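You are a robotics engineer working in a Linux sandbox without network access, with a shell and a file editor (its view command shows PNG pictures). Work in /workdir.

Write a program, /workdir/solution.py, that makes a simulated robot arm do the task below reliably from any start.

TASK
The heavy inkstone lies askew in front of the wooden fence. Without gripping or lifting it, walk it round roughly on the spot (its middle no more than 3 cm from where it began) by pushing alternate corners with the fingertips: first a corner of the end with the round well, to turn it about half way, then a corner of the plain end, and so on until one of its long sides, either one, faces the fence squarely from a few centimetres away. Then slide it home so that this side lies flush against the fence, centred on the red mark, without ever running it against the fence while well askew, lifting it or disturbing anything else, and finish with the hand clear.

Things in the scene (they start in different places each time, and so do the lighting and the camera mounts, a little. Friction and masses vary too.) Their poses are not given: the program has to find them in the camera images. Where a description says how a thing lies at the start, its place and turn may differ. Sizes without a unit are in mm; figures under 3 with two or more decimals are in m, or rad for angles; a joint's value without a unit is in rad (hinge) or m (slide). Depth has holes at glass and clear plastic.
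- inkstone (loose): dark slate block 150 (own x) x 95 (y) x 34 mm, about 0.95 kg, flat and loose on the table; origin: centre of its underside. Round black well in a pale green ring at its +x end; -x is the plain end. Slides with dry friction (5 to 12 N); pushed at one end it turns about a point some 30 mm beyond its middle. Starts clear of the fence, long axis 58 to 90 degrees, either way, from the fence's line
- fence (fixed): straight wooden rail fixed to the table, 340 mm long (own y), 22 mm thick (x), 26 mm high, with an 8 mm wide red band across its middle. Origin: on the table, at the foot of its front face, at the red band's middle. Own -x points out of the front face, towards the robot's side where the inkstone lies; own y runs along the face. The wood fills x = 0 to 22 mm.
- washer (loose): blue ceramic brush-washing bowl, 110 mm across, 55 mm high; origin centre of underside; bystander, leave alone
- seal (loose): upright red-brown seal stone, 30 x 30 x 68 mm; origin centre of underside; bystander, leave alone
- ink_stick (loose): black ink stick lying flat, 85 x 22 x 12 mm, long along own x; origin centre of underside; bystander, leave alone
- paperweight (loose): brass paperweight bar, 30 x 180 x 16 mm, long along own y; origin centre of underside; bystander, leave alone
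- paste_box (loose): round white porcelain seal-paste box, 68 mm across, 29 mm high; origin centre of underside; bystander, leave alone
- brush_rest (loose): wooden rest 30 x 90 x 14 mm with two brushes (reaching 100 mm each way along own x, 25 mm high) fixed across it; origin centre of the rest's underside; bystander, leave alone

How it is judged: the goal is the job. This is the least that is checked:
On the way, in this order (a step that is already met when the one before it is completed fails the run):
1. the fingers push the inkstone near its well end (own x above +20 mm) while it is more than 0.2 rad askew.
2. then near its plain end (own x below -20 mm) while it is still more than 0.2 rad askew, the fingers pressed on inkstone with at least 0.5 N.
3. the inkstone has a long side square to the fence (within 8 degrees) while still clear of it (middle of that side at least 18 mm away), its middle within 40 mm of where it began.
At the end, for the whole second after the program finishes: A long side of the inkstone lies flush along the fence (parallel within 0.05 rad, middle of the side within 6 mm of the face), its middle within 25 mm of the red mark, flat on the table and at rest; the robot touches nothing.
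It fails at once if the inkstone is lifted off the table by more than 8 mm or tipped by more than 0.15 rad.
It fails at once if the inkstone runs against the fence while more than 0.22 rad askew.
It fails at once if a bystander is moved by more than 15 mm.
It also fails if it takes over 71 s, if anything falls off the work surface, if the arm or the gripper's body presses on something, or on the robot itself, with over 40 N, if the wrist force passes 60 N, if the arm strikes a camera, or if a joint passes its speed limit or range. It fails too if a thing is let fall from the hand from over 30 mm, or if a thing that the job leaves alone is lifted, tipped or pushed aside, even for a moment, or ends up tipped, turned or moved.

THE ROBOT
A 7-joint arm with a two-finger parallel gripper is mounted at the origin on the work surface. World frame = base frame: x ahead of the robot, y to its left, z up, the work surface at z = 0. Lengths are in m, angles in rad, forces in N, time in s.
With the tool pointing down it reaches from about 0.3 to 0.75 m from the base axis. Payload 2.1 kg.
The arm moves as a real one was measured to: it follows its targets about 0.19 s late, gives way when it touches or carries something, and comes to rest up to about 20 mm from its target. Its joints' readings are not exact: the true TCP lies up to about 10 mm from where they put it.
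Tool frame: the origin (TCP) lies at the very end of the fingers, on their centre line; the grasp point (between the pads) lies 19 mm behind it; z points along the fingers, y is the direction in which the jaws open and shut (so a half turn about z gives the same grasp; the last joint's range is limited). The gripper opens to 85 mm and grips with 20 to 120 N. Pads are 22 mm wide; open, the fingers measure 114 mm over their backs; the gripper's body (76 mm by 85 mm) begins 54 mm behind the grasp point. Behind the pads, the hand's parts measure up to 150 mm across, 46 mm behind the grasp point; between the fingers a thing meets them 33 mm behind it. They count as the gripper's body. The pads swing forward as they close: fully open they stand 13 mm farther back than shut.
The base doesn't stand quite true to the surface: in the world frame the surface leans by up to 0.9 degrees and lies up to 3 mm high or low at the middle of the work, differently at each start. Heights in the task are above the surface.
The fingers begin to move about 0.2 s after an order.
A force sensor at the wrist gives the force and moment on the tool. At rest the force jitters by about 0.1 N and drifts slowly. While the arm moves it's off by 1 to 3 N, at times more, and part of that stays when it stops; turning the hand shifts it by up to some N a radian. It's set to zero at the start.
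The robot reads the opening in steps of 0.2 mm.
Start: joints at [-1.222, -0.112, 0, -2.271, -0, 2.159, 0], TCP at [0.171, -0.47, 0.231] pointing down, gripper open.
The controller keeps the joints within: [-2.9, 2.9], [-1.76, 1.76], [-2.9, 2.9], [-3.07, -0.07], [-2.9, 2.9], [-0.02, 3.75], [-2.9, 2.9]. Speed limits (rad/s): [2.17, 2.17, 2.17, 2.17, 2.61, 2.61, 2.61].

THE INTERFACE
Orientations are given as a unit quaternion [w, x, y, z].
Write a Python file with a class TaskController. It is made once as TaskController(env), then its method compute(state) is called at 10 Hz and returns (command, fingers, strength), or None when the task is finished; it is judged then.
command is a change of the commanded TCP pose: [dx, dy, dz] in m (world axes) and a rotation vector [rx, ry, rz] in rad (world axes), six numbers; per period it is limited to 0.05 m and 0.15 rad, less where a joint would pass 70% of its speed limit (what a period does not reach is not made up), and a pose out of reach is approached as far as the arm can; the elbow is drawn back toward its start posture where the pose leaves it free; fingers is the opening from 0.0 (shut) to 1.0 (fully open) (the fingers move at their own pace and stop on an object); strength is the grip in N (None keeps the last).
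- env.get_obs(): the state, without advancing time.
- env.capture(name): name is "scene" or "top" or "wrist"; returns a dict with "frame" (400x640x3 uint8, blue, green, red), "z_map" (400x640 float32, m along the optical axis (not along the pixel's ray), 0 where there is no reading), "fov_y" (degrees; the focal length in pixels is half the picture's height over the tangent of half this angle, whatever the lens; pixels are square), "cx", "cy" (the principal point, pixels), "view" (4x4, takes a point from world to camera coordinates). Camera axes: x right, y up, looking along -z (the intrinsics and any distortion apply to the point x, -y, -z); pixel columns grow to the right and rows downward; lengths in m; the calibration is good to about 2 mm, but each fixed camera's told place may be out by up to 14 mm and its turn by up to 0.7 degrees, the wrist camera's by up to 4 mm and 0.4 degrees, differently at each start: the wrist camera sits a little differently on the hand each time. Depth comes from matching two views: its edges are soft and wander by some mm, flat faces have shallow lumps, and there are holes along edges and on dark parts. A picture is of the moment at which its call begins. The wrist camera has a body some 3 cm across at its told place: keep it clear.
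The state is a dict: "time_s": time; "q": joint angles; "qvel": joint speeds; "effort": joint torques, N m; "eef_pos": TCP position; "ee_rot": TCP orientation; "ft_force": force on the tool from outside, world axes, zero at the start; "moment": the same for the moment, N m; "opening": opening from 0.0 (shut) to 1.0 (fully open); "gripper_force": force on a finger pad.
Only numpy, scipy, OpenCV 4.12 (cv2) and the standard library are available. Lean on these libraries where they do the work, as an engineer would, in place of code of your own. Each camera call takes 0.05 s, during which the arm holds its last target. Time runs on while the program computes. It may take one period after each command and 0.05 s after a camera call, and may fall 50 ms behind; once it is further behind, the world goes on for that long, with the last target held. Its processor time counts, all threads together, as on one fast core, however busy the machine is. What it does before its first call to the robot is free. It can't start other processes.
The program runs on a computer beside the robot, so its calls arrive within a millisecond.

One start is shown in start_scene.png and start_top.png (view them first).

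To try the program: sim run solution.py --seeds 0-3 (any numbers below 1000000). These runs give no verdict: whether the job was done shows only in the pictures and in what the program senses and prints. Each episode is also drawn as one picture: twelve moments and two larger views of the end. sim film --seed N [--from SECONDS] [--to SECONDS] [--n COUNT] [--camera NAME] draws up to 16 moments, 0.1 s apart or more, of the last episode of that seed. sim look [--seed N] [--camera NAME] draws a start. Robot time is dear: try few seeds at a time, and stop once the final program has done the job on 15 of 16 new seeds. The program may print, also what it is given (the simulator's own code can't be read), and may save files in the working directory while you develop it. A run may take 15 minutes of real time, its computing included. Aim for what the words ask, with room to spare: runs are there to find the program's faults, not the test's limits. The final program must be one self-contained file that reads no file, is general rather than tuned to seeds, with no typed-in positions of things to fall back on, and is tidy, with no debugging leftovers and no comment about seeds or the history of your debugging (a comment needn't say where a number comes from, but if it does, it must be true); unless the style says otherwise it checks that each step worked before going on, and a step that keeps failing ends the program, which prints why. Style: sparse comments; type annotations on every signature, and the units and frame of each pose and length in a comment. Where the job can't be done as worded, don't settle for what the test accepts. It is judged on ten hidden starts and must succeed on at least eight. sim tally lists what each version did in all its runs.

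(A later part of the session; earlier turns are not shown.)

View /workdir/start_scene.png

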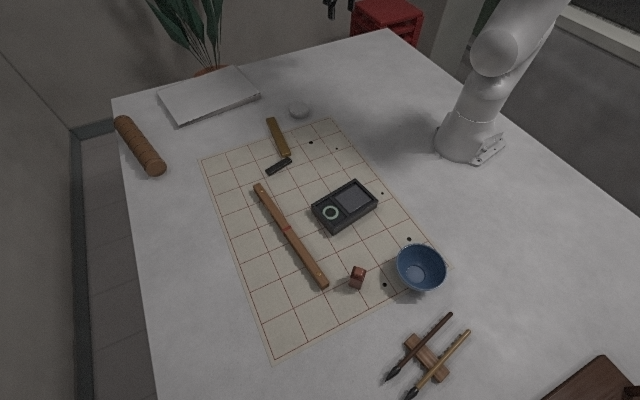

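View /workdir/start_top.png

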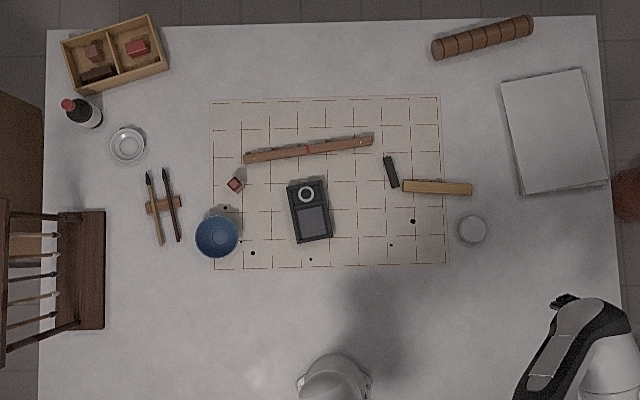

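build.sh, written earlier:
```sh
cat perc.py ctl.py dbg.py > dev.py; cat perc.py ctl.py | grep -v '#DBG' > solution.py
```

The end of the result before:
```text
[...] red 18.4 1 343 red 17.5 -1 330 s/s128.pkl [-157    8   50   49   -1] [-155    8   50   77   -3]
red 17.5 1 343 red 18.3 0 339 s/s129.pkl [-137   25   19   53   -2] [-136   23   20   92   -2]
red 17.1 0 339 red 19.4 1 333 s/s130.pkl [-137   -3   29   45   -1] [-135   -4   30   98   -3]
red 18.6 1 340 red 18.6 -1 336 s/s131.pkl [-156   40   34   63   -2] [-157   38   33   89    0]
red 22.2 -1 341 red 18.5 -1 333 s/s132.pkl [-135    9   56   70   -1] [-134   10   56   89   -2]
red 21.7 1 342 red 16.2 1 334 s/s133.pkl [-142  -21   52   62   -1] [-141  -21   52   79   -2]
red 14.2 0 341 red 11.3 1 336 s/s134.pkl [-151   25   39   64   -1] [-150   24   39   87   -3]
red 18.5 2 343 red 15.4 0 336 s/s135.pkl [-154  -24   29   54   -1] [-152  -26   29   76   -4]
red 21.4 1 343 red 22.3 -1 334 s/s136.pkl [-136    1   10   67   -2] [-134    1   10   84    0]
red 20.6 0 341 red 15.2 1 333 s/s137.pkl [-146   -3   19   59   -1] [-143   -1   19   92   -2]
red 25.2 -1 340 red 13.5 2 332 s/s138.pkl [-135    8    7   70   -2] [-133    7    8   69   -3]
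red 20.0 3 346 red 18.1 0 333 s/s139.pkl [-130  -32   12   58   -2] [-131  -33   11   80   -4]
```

```bash
cd /workdir; sh build.sh; sed -i 's/[ ]*$//' solution.py; grep -n -i 'dbg\|seed' solution.py; awk 'length>120{print FNR}' solution.py; sim run solution.py --seeds 102,104,107
```

```text
seed 102: ran (31.61 s, 0.06 s of it while the program computed)
  peaks (forces smoothed over 0.04 s; joint_speed as a share of its limit): {'wrist_N': 10.82, 'joint_speed': 0.47}
  printed:
    Pushed the well end: 29 of 57 degrees left, 16 mm off the spot
    Pushed the plain end: 0 of 57 degrees left, 10 mm off the spot
    Home: gap -0.3 mm, 1.2 mm off the mark, skew 0.004 rad
seed 104: ran (33.01 s, 0.06 s of it while the program computed)
  peaks (forces smoothed over 0.04 s; joint_speed as a share of its limit): {'wrist_N': 10.15, 'joint_speed': 0.42}
  printed:
    Pushed the well end: 34 of 67 degrees left, 19 mm off the spot
    Pushed the plain end: 0 of 67 degrees left, 12 mm off the spot
    Home: gap -0.2 mm, -0.9 mm off the mark, skew -0.003 rad
seed 107: ran (35.75 s, 0.05 s of it while the program computed)
  peaks (forces smoothed over 0.04 s; joint_speed as a share of its limit): {'wrist_N': 9.64, 'joint_speed': 0.36}
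  printed:
    Pushed the well end: 17 of 30 degrees left, 9 mm off the spot
    Pushed the plain end: 0 of 30 degrees left, 2 mm off the spot
    Home: gap -0.3 mm, -1.0 mm off the mark, skew 0.002 rad
seed 102 drawn, picture: /workdir/pics/film_73_102.png
seed 104 drawn, picture: /workdir/pics/film_73_104.png
seed 107 drawn, picture: /workdir/pics/film_73_107.png
3 run
```

```bash
cd /workdir; sim run solution.py --seeds 5000-5007 > final1.log; grep -v drawn final1.log
```

```text
seed 5000: ran (34.76 s, 0.06 s of it while the program computed)
  peaks (forces smoothed over 0.04 s; joint_speed as a share of its limit): {'wrist_N': 10.08, 'joint_speed': 0.36}
  printed:
    Pushed the well end: 43 of 88 degrees left, 27 mm off the spot
    Pushed the plain end: 0 of 88 degrees left, 24 mm off the spot
    Home: gap -0.2 mm, -1.5 mm off the mark, skew 0.000 rad
seed 5001: ran (33.71 s, 0.06 s of it while the program computed)
  peaks (forces smoothed over 0.04 s; joint_speed as a share of its limit): {'wrist_N': 10.8, 'joint_speed': 0.46}
  printed:
    Pushed the well end: 37 of 74 degrees left, 21 mm off the spot
    Pushed the plain end: 0 of 74 degrees left, 15 mm off the spot
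    Home: gap -0.6 mm, -2.3 mm off the mark, skew 0.005 rad
seed 5002: ran (33.21 s, 0.06 s of it while the program computed)
  peaks (forces smoothed over 0.04 s; joint_speed as a share of its limit): {'wrist_N': 10.51, 'joint_speed': 0.45}
  printed:
    Pushed the well end: 36 of 70 degrees left, 20 mm off the spot
    Pushed the plain end: 0 of 70 degrees left, 14 mm off the spot
    Home: gap -0.7 mm, 1.9 mm off the mark, skew -0.004 rad
seed 5003: ran (31.96 s, 0.06 s of it while the program computed)
  peaks (forces smoothed over 0.04 s; joint_speed as a share of its limit): {'wrist_N': 11.32, 'joint_speed': 0.44}
  printed:
    Pushed the well end: 27 of 52 degrees left, 15 mm off the spot
    Pushed the plain end: 0 of 52 degrees left, 9 mm off the spot
    Home: gap -0.2 mm, -2.4 mm off the mark, skew 0.002 rad
seed 5004: ran (33.1 s)
  peaks (forces smoothed over 0.04 s; joint_speed as a share of its limit): {'wrist_N': 10.65, 'joint_speed': 0.4}
  printed:
    Pushed the well end: 33 of 66 degrees left, 18 mm off the spot
    Pushed the plain end: 0 of 66 degrees left, 8 mm off the spot
    Home: gap -0.6 mm, 0.7 mm off the mark, skew -0.012 rad
seed 5005: ran (35.1 s)
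  peaks (forces smoothed over 0.04 s; joint_speed as a share of its limit): {'wrist_N': 10.23, 'joint_speed': 0.46}
  printed:
    Pushed the well end: 43 of 86 degrees left, 25 mm off the spot
    Pushed the plain end: 1 of 86 degrees left, 18 mm off the spot
    Home: gap -0.8 mm, -2.7 mm off the mark, skew -0.005 rad
seed 5006: ran (31.25 s)
  peaks (forces smoothed over 0.04 s; joint_speed as a share of its limit): {'wrist_N': 10.4, 'joint_speed': 0.42}
  printed:
    Pushed the well end: 32 of 62 degrees left, 18 mm off the spot
    Pushed the plain end: 0 of 62 degrees left, 11 mm off the spot
    Home: gap 0.6 mm, -2.6 mm off the mark, skew -0.001 rad
seed 5007: ran (39.9 s)
  peaks (forces smoothed over 0.04 s; joint_speed as a share of its limit): {'wrist_N': 11.42, 'joint_speed': 0.42}
  printed:
    Pushed the well end: 18 of 37 degrees left, 11 mm off the spot
    Pushed the plain end: 0 of 37 degrees left, 0 mm off the spot
    Home: gap -0.2 mm, 0.7 mm off the mark, skew -0.004 rad
8 run
```

```bash
cd /workdir; sim run solution.py --seeds 5008-5015 > final2.log; grep -v drawn final2.log
cat > mos.py <<'E'
import cv2,re,numpy as np
fs=re.findall(r'seed (\d+) drawn, picture: (\S+)',open('final1.log').read()+open('final2.log').read())
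A=[];B=[]
for s,f in fs:
    im=cv2.imread(f);t=cv2.resize(im[675+70:675+290,600+150:600+450],None,fx=1.6,fy=1.6,interpolation=cv2.INTER_CUBIC);cv2.putText(t,s,(5,18),0,.6,(0,255,255));A.append(cv2.convertScaleAbs(t,alpha=1.3))
    a=cv2.cvtColor(im[:225,:300],6);b=cv2.cvtColor(im[450:675,900:1200],6)
    B.append(cv2.convertScaleAbs(cv2.resize(np.dstack([a,a,b]),None,fx=1.6,fy=1.6,interpolation=cv2.INTER_CUBIC),alpha=1.3))
for n,L in(('a.png',A),('b.png',B)):cv2.imwrite(n,np.vstack([np.hstack(L[i:i+4]) for i in range(0,16,4)]))
E
python3 mos.py; sim tally | tail -25
```

View /workdir/a.png

View /workdir/b.png

```text
seed 5008: ran (33.76 s, 0.06 s of it while the program computed)
  peaks (forces smoothed over 0.04 s; joint_speed as a share of its limit): {'wrist_N': 10.78, 'joint_speed': 0.42}
  printed:
    Pushed the well end: 38 of 76 degrees left, 22 mm off the spot
    Pushed the plain end: 1 of 76 degrees left, 13 mm off the spot
    Home: gap 0.3 mm, 1.1 mm off the mark, skew 0.001 rad
seed 5009: ran (31.5 s, 0.05 s of it while the program computed)
  peaks (forces smoothed over 0.04 s; joint_speed as a share of its limit): {'wrist_N': 10.95, 'joint_speed': 0.4}
  printed:
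    Pushed the well end: 20 of 39 degrees left, 12 mm off the spot
    Pushed the plain end: 1 of 39 degrees left, 1 mm off the spot
    Home: gap -1.3 mm, 0.6 mm off the mark, skew -0.001 rad
seed 5010: ran (31.7 s)
  peaks (forces smoothed over 0.04 s; joint_speed as a share of its limit): {'wrist_N': 9.47, 'joint_speed': 0.47}
  printed:
    Pushed the well end: 37 of 73 degrees left, 21 mm off the spot
    Pushed the plain end: 1 of 73 degrees left, 14 mm off the spot
    Home: gap -1.7 mm, -1.4 mm off the mark, skew 0.001 rad
seed 5011: ran (31.82 s, 0.07 s of it while the program computed)
  peaks (forces smoothed over 0.04 s; joint_speed as a share of its limit): {'wrist_N': 10.89, 'joint_speed': 0.42}
  printed:
    Pushed the well end: 27 of 54 degrees left, 16 mm off the spot
    Pushed the plain end: 0 of 54 degrees left, 5 mm off the spot
    Home: gap -0.2 mm, 0.4 mm off the mark, skew -0.003 rad
seed 5012: ran (34.8 s)
  peaks (forces smoothed over 0.04 s; joint_speed as a share of its limit): {'wrist_N': 10.73, 'joint_speed': 0.41}
  printed:
    Pushed the well end: 41 of 82 degrees left, 24 mm off the spot
    Pushed the plain end: 0 of 82 degrees left, 17 mm off the spot
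    Home: gap -0.5 mm, 0.3 mm off the mark, skew 0.002 rad
seed 5013: ran (38.3 s)
  peaks (forces smoothed over 0.04 s; joint_speed as a share of its limit): {'wrist_N': 10.45, 'joint_speed': 0.44}
  printed:
    Pushed the well end: 40 of 81 degrees left, 24 mm off the spot
    Pushed the plain end: 0 of 81 degrees left, 17 mm off the spot
    Home: gap -1.2 mm, 1.4 mm off the mark, skew 0.003 rad
seed 5014: ran (39.8 s, 0.05 s of it while the program computed)
  peaks (forces smoothed over 0.04 s; joint_speed as a share of its limit): {'wrist_N': 10.22, 'joint_speed': 0.42}
  printed:
    Pushed the well end: 41 of 81 degrees left, 24 mm off the spot
    Pushed the plain end: 0 of 81 degrees left, 16 mm off the spot
    Home: gap -0.9 mm, -0.7 mm off the mark, skew 0.007 rad
seed 5015: ran (33.1 s)
  peaks (forces smoothed over 0.04 s; joint_speed as a share of its limit): {'wrist_N': 10.02, 'joint_speed': 0.45}
  printed:
    Pushed the well end: 30 of 61 degrees left, 17 mm off the spot
    Pushed the plain end: 1 of 61 degrees left, 9 mm off the spot
    Home: gap -1.3 mm, -2.9 mm off the mark, skew -0.006 rad
8 run
versions 1-1: 4 runs
version 2, dev.py: 1 runs, on seeds 2; peak wrist force 1 N, highest fall 0 mm, largest shift of a thing to be left alone 0 mm
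version 3, dev.py: 1 runs, on seeds 2; peak wrist force 13 N, highest fall 0 mm, largest shift of a thing to be left alone 0 mm
version 4, dev.py: 1 runs, on seeds 2; peak wrist force 13 N, highest fall 0 mm, largest shift of a thing to be left alone 0 mm
version 5, dev.py: 1 runs, on seeds 2; peak wrist force 7 N, highest fall 0 mm, largest shift of a thing to be left alone 0 mm
version 6, dev.py: 4 runs, on seeds 0-3; peak wrist force 12 N, highest fall 0 mm, largest shift of a thing to be left alone 0 mm
version 7, dev.py: 5 runs, on seeds 1,11,14,18-19; peak wrist force 12 N, highest fall 0 mm, largest shift of a thing to be left alone 0 mm
version 8, dev.py: 2 runs, on seeds 1,14; peak wrist force 12 N, highest fall 0 mm, largest shift of a thing to be left alone 0 mm
version 9, dev_rev.py: 2 runs, on seeds 2-3; peak wrist force 12 N, highest fall 0 mm, largest shift of a thing to be left alone 0 mm
version 10, dev_many.py: 1 runs, on seeds 11; peak wrist force 11 N, highest fall 0 mm, largest shift of a thing to be left alone 0 mm
version 11, solution.py: 8 runs, on seeds 100-107; peak wrist force 12 N, highest fall 0 mm, largest shift of a thing to be left alone 0 mm
version 12, grab.py: 40 runs, on seeds 100-139; peak wrist force 0 N, highest fall 0 mm, largest shift of a thing to be left alone 0 mm
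version 13, solution.py as it stands: 19 runs, on seeds 102,104,107,5000-5015; peak wrist force 11 N, highest fall 0 mm, largest shift of a thing to be left alone 0 mm
```

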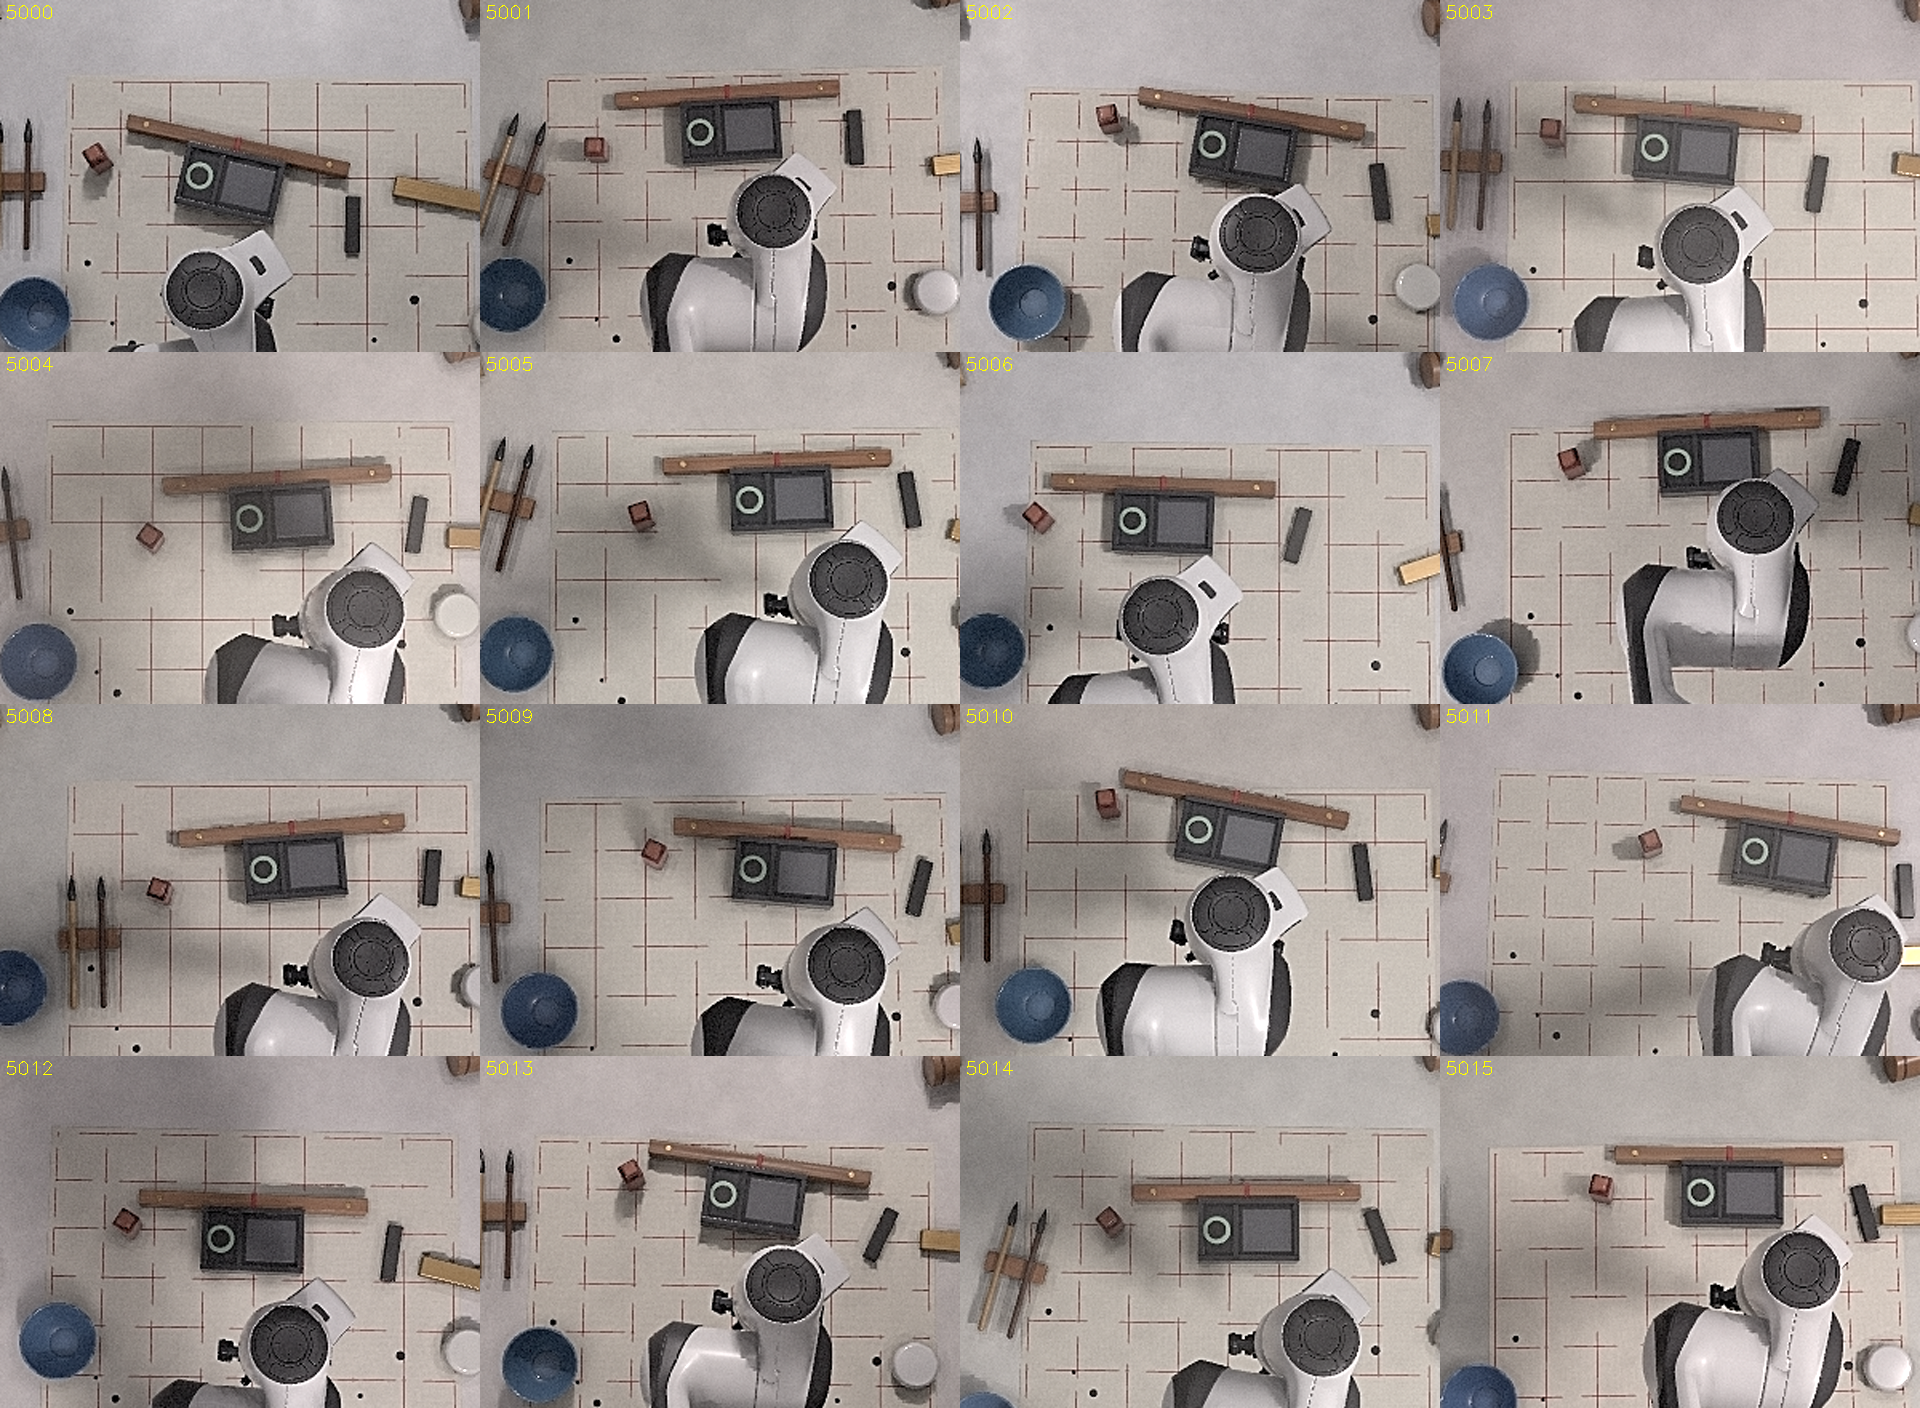

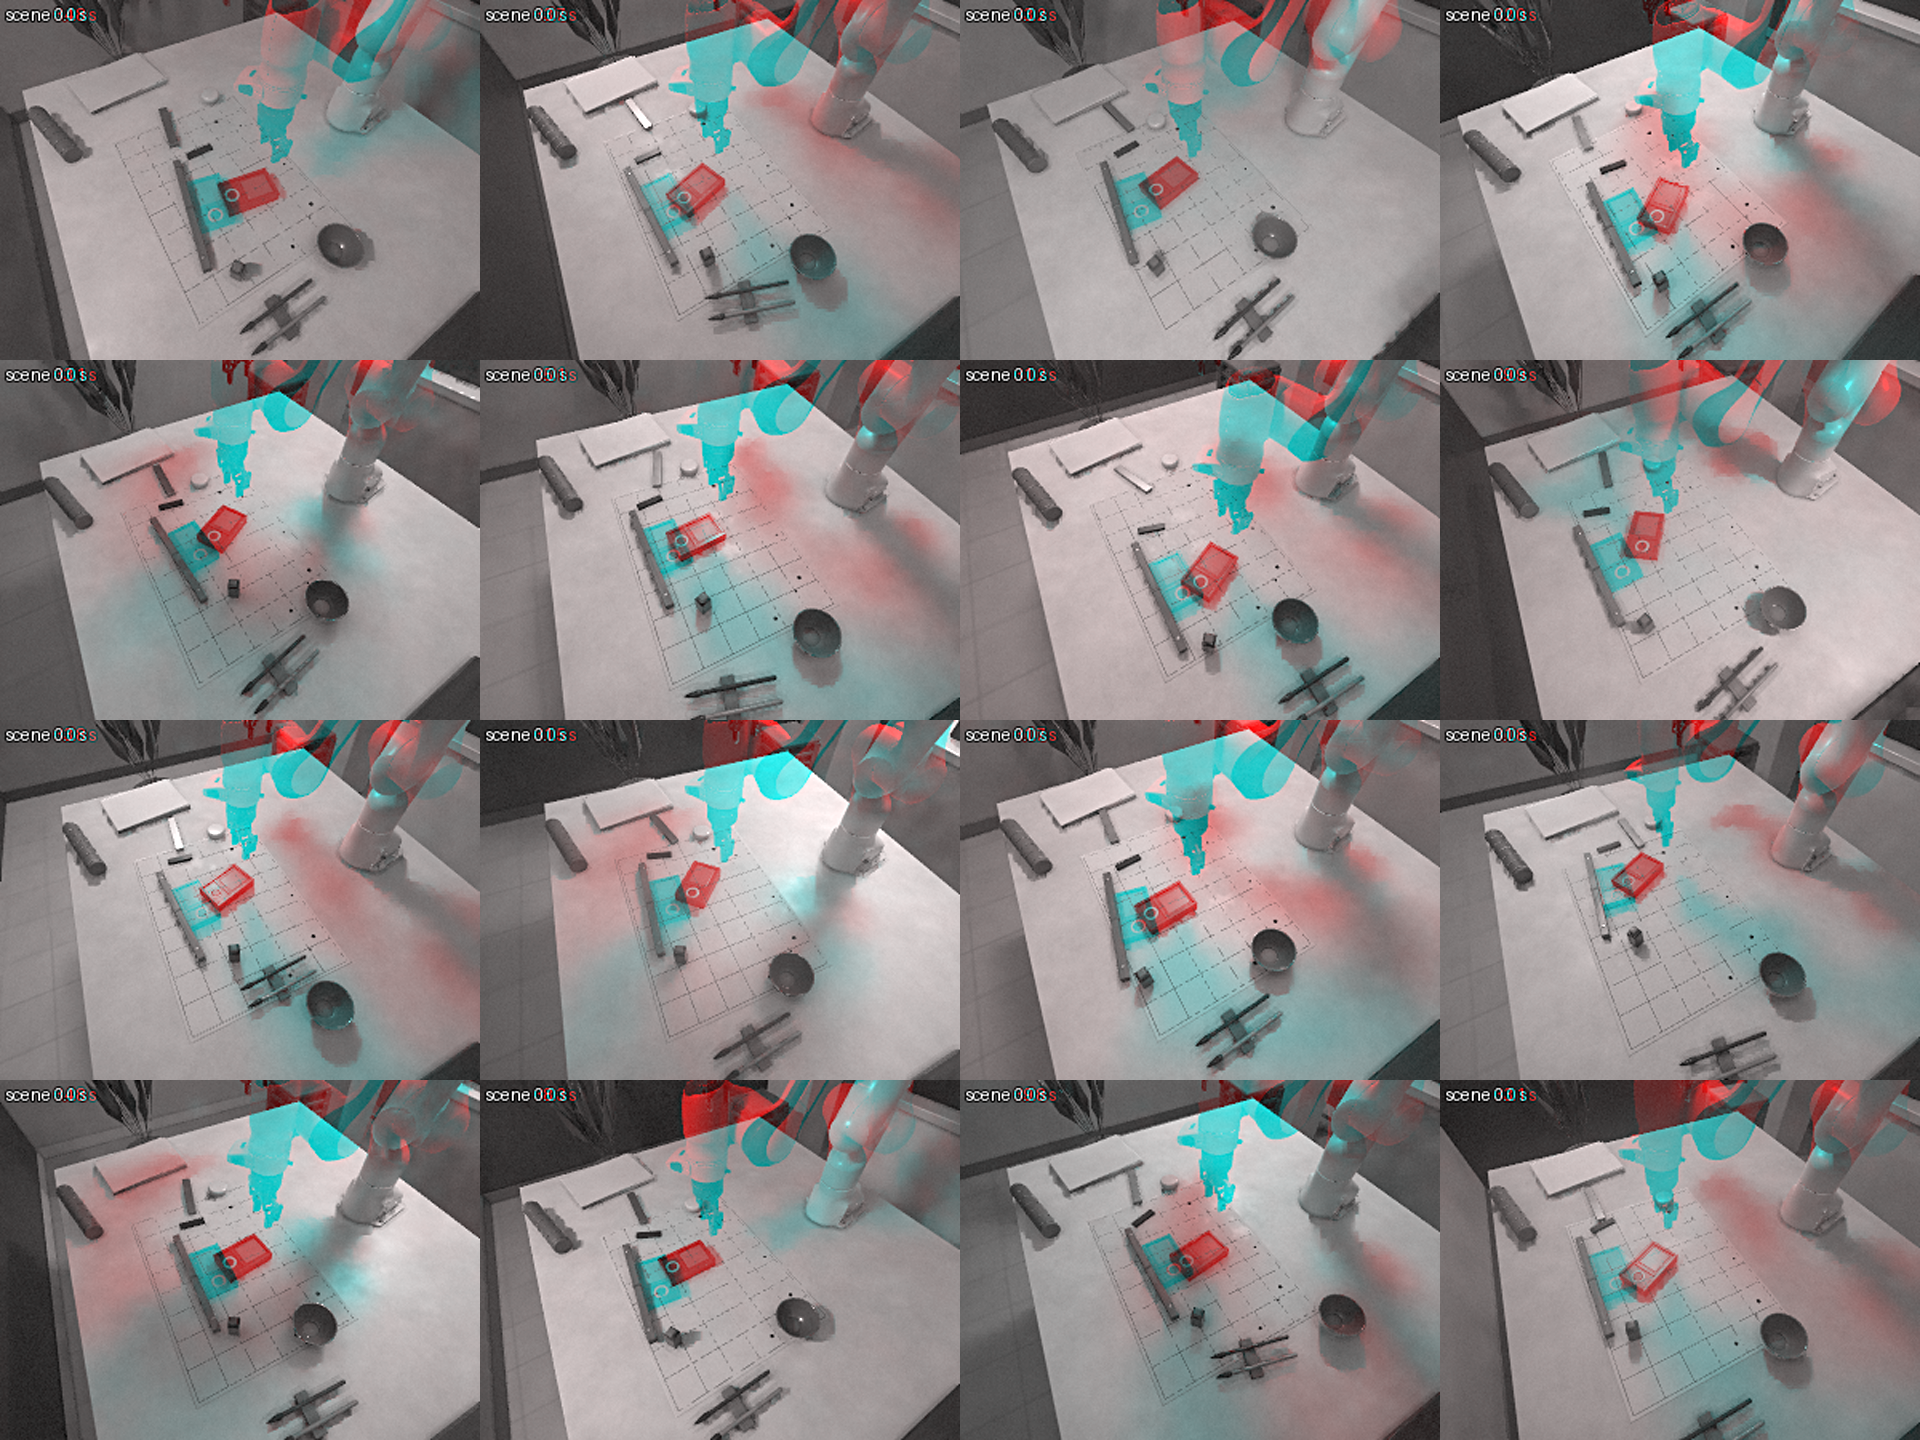

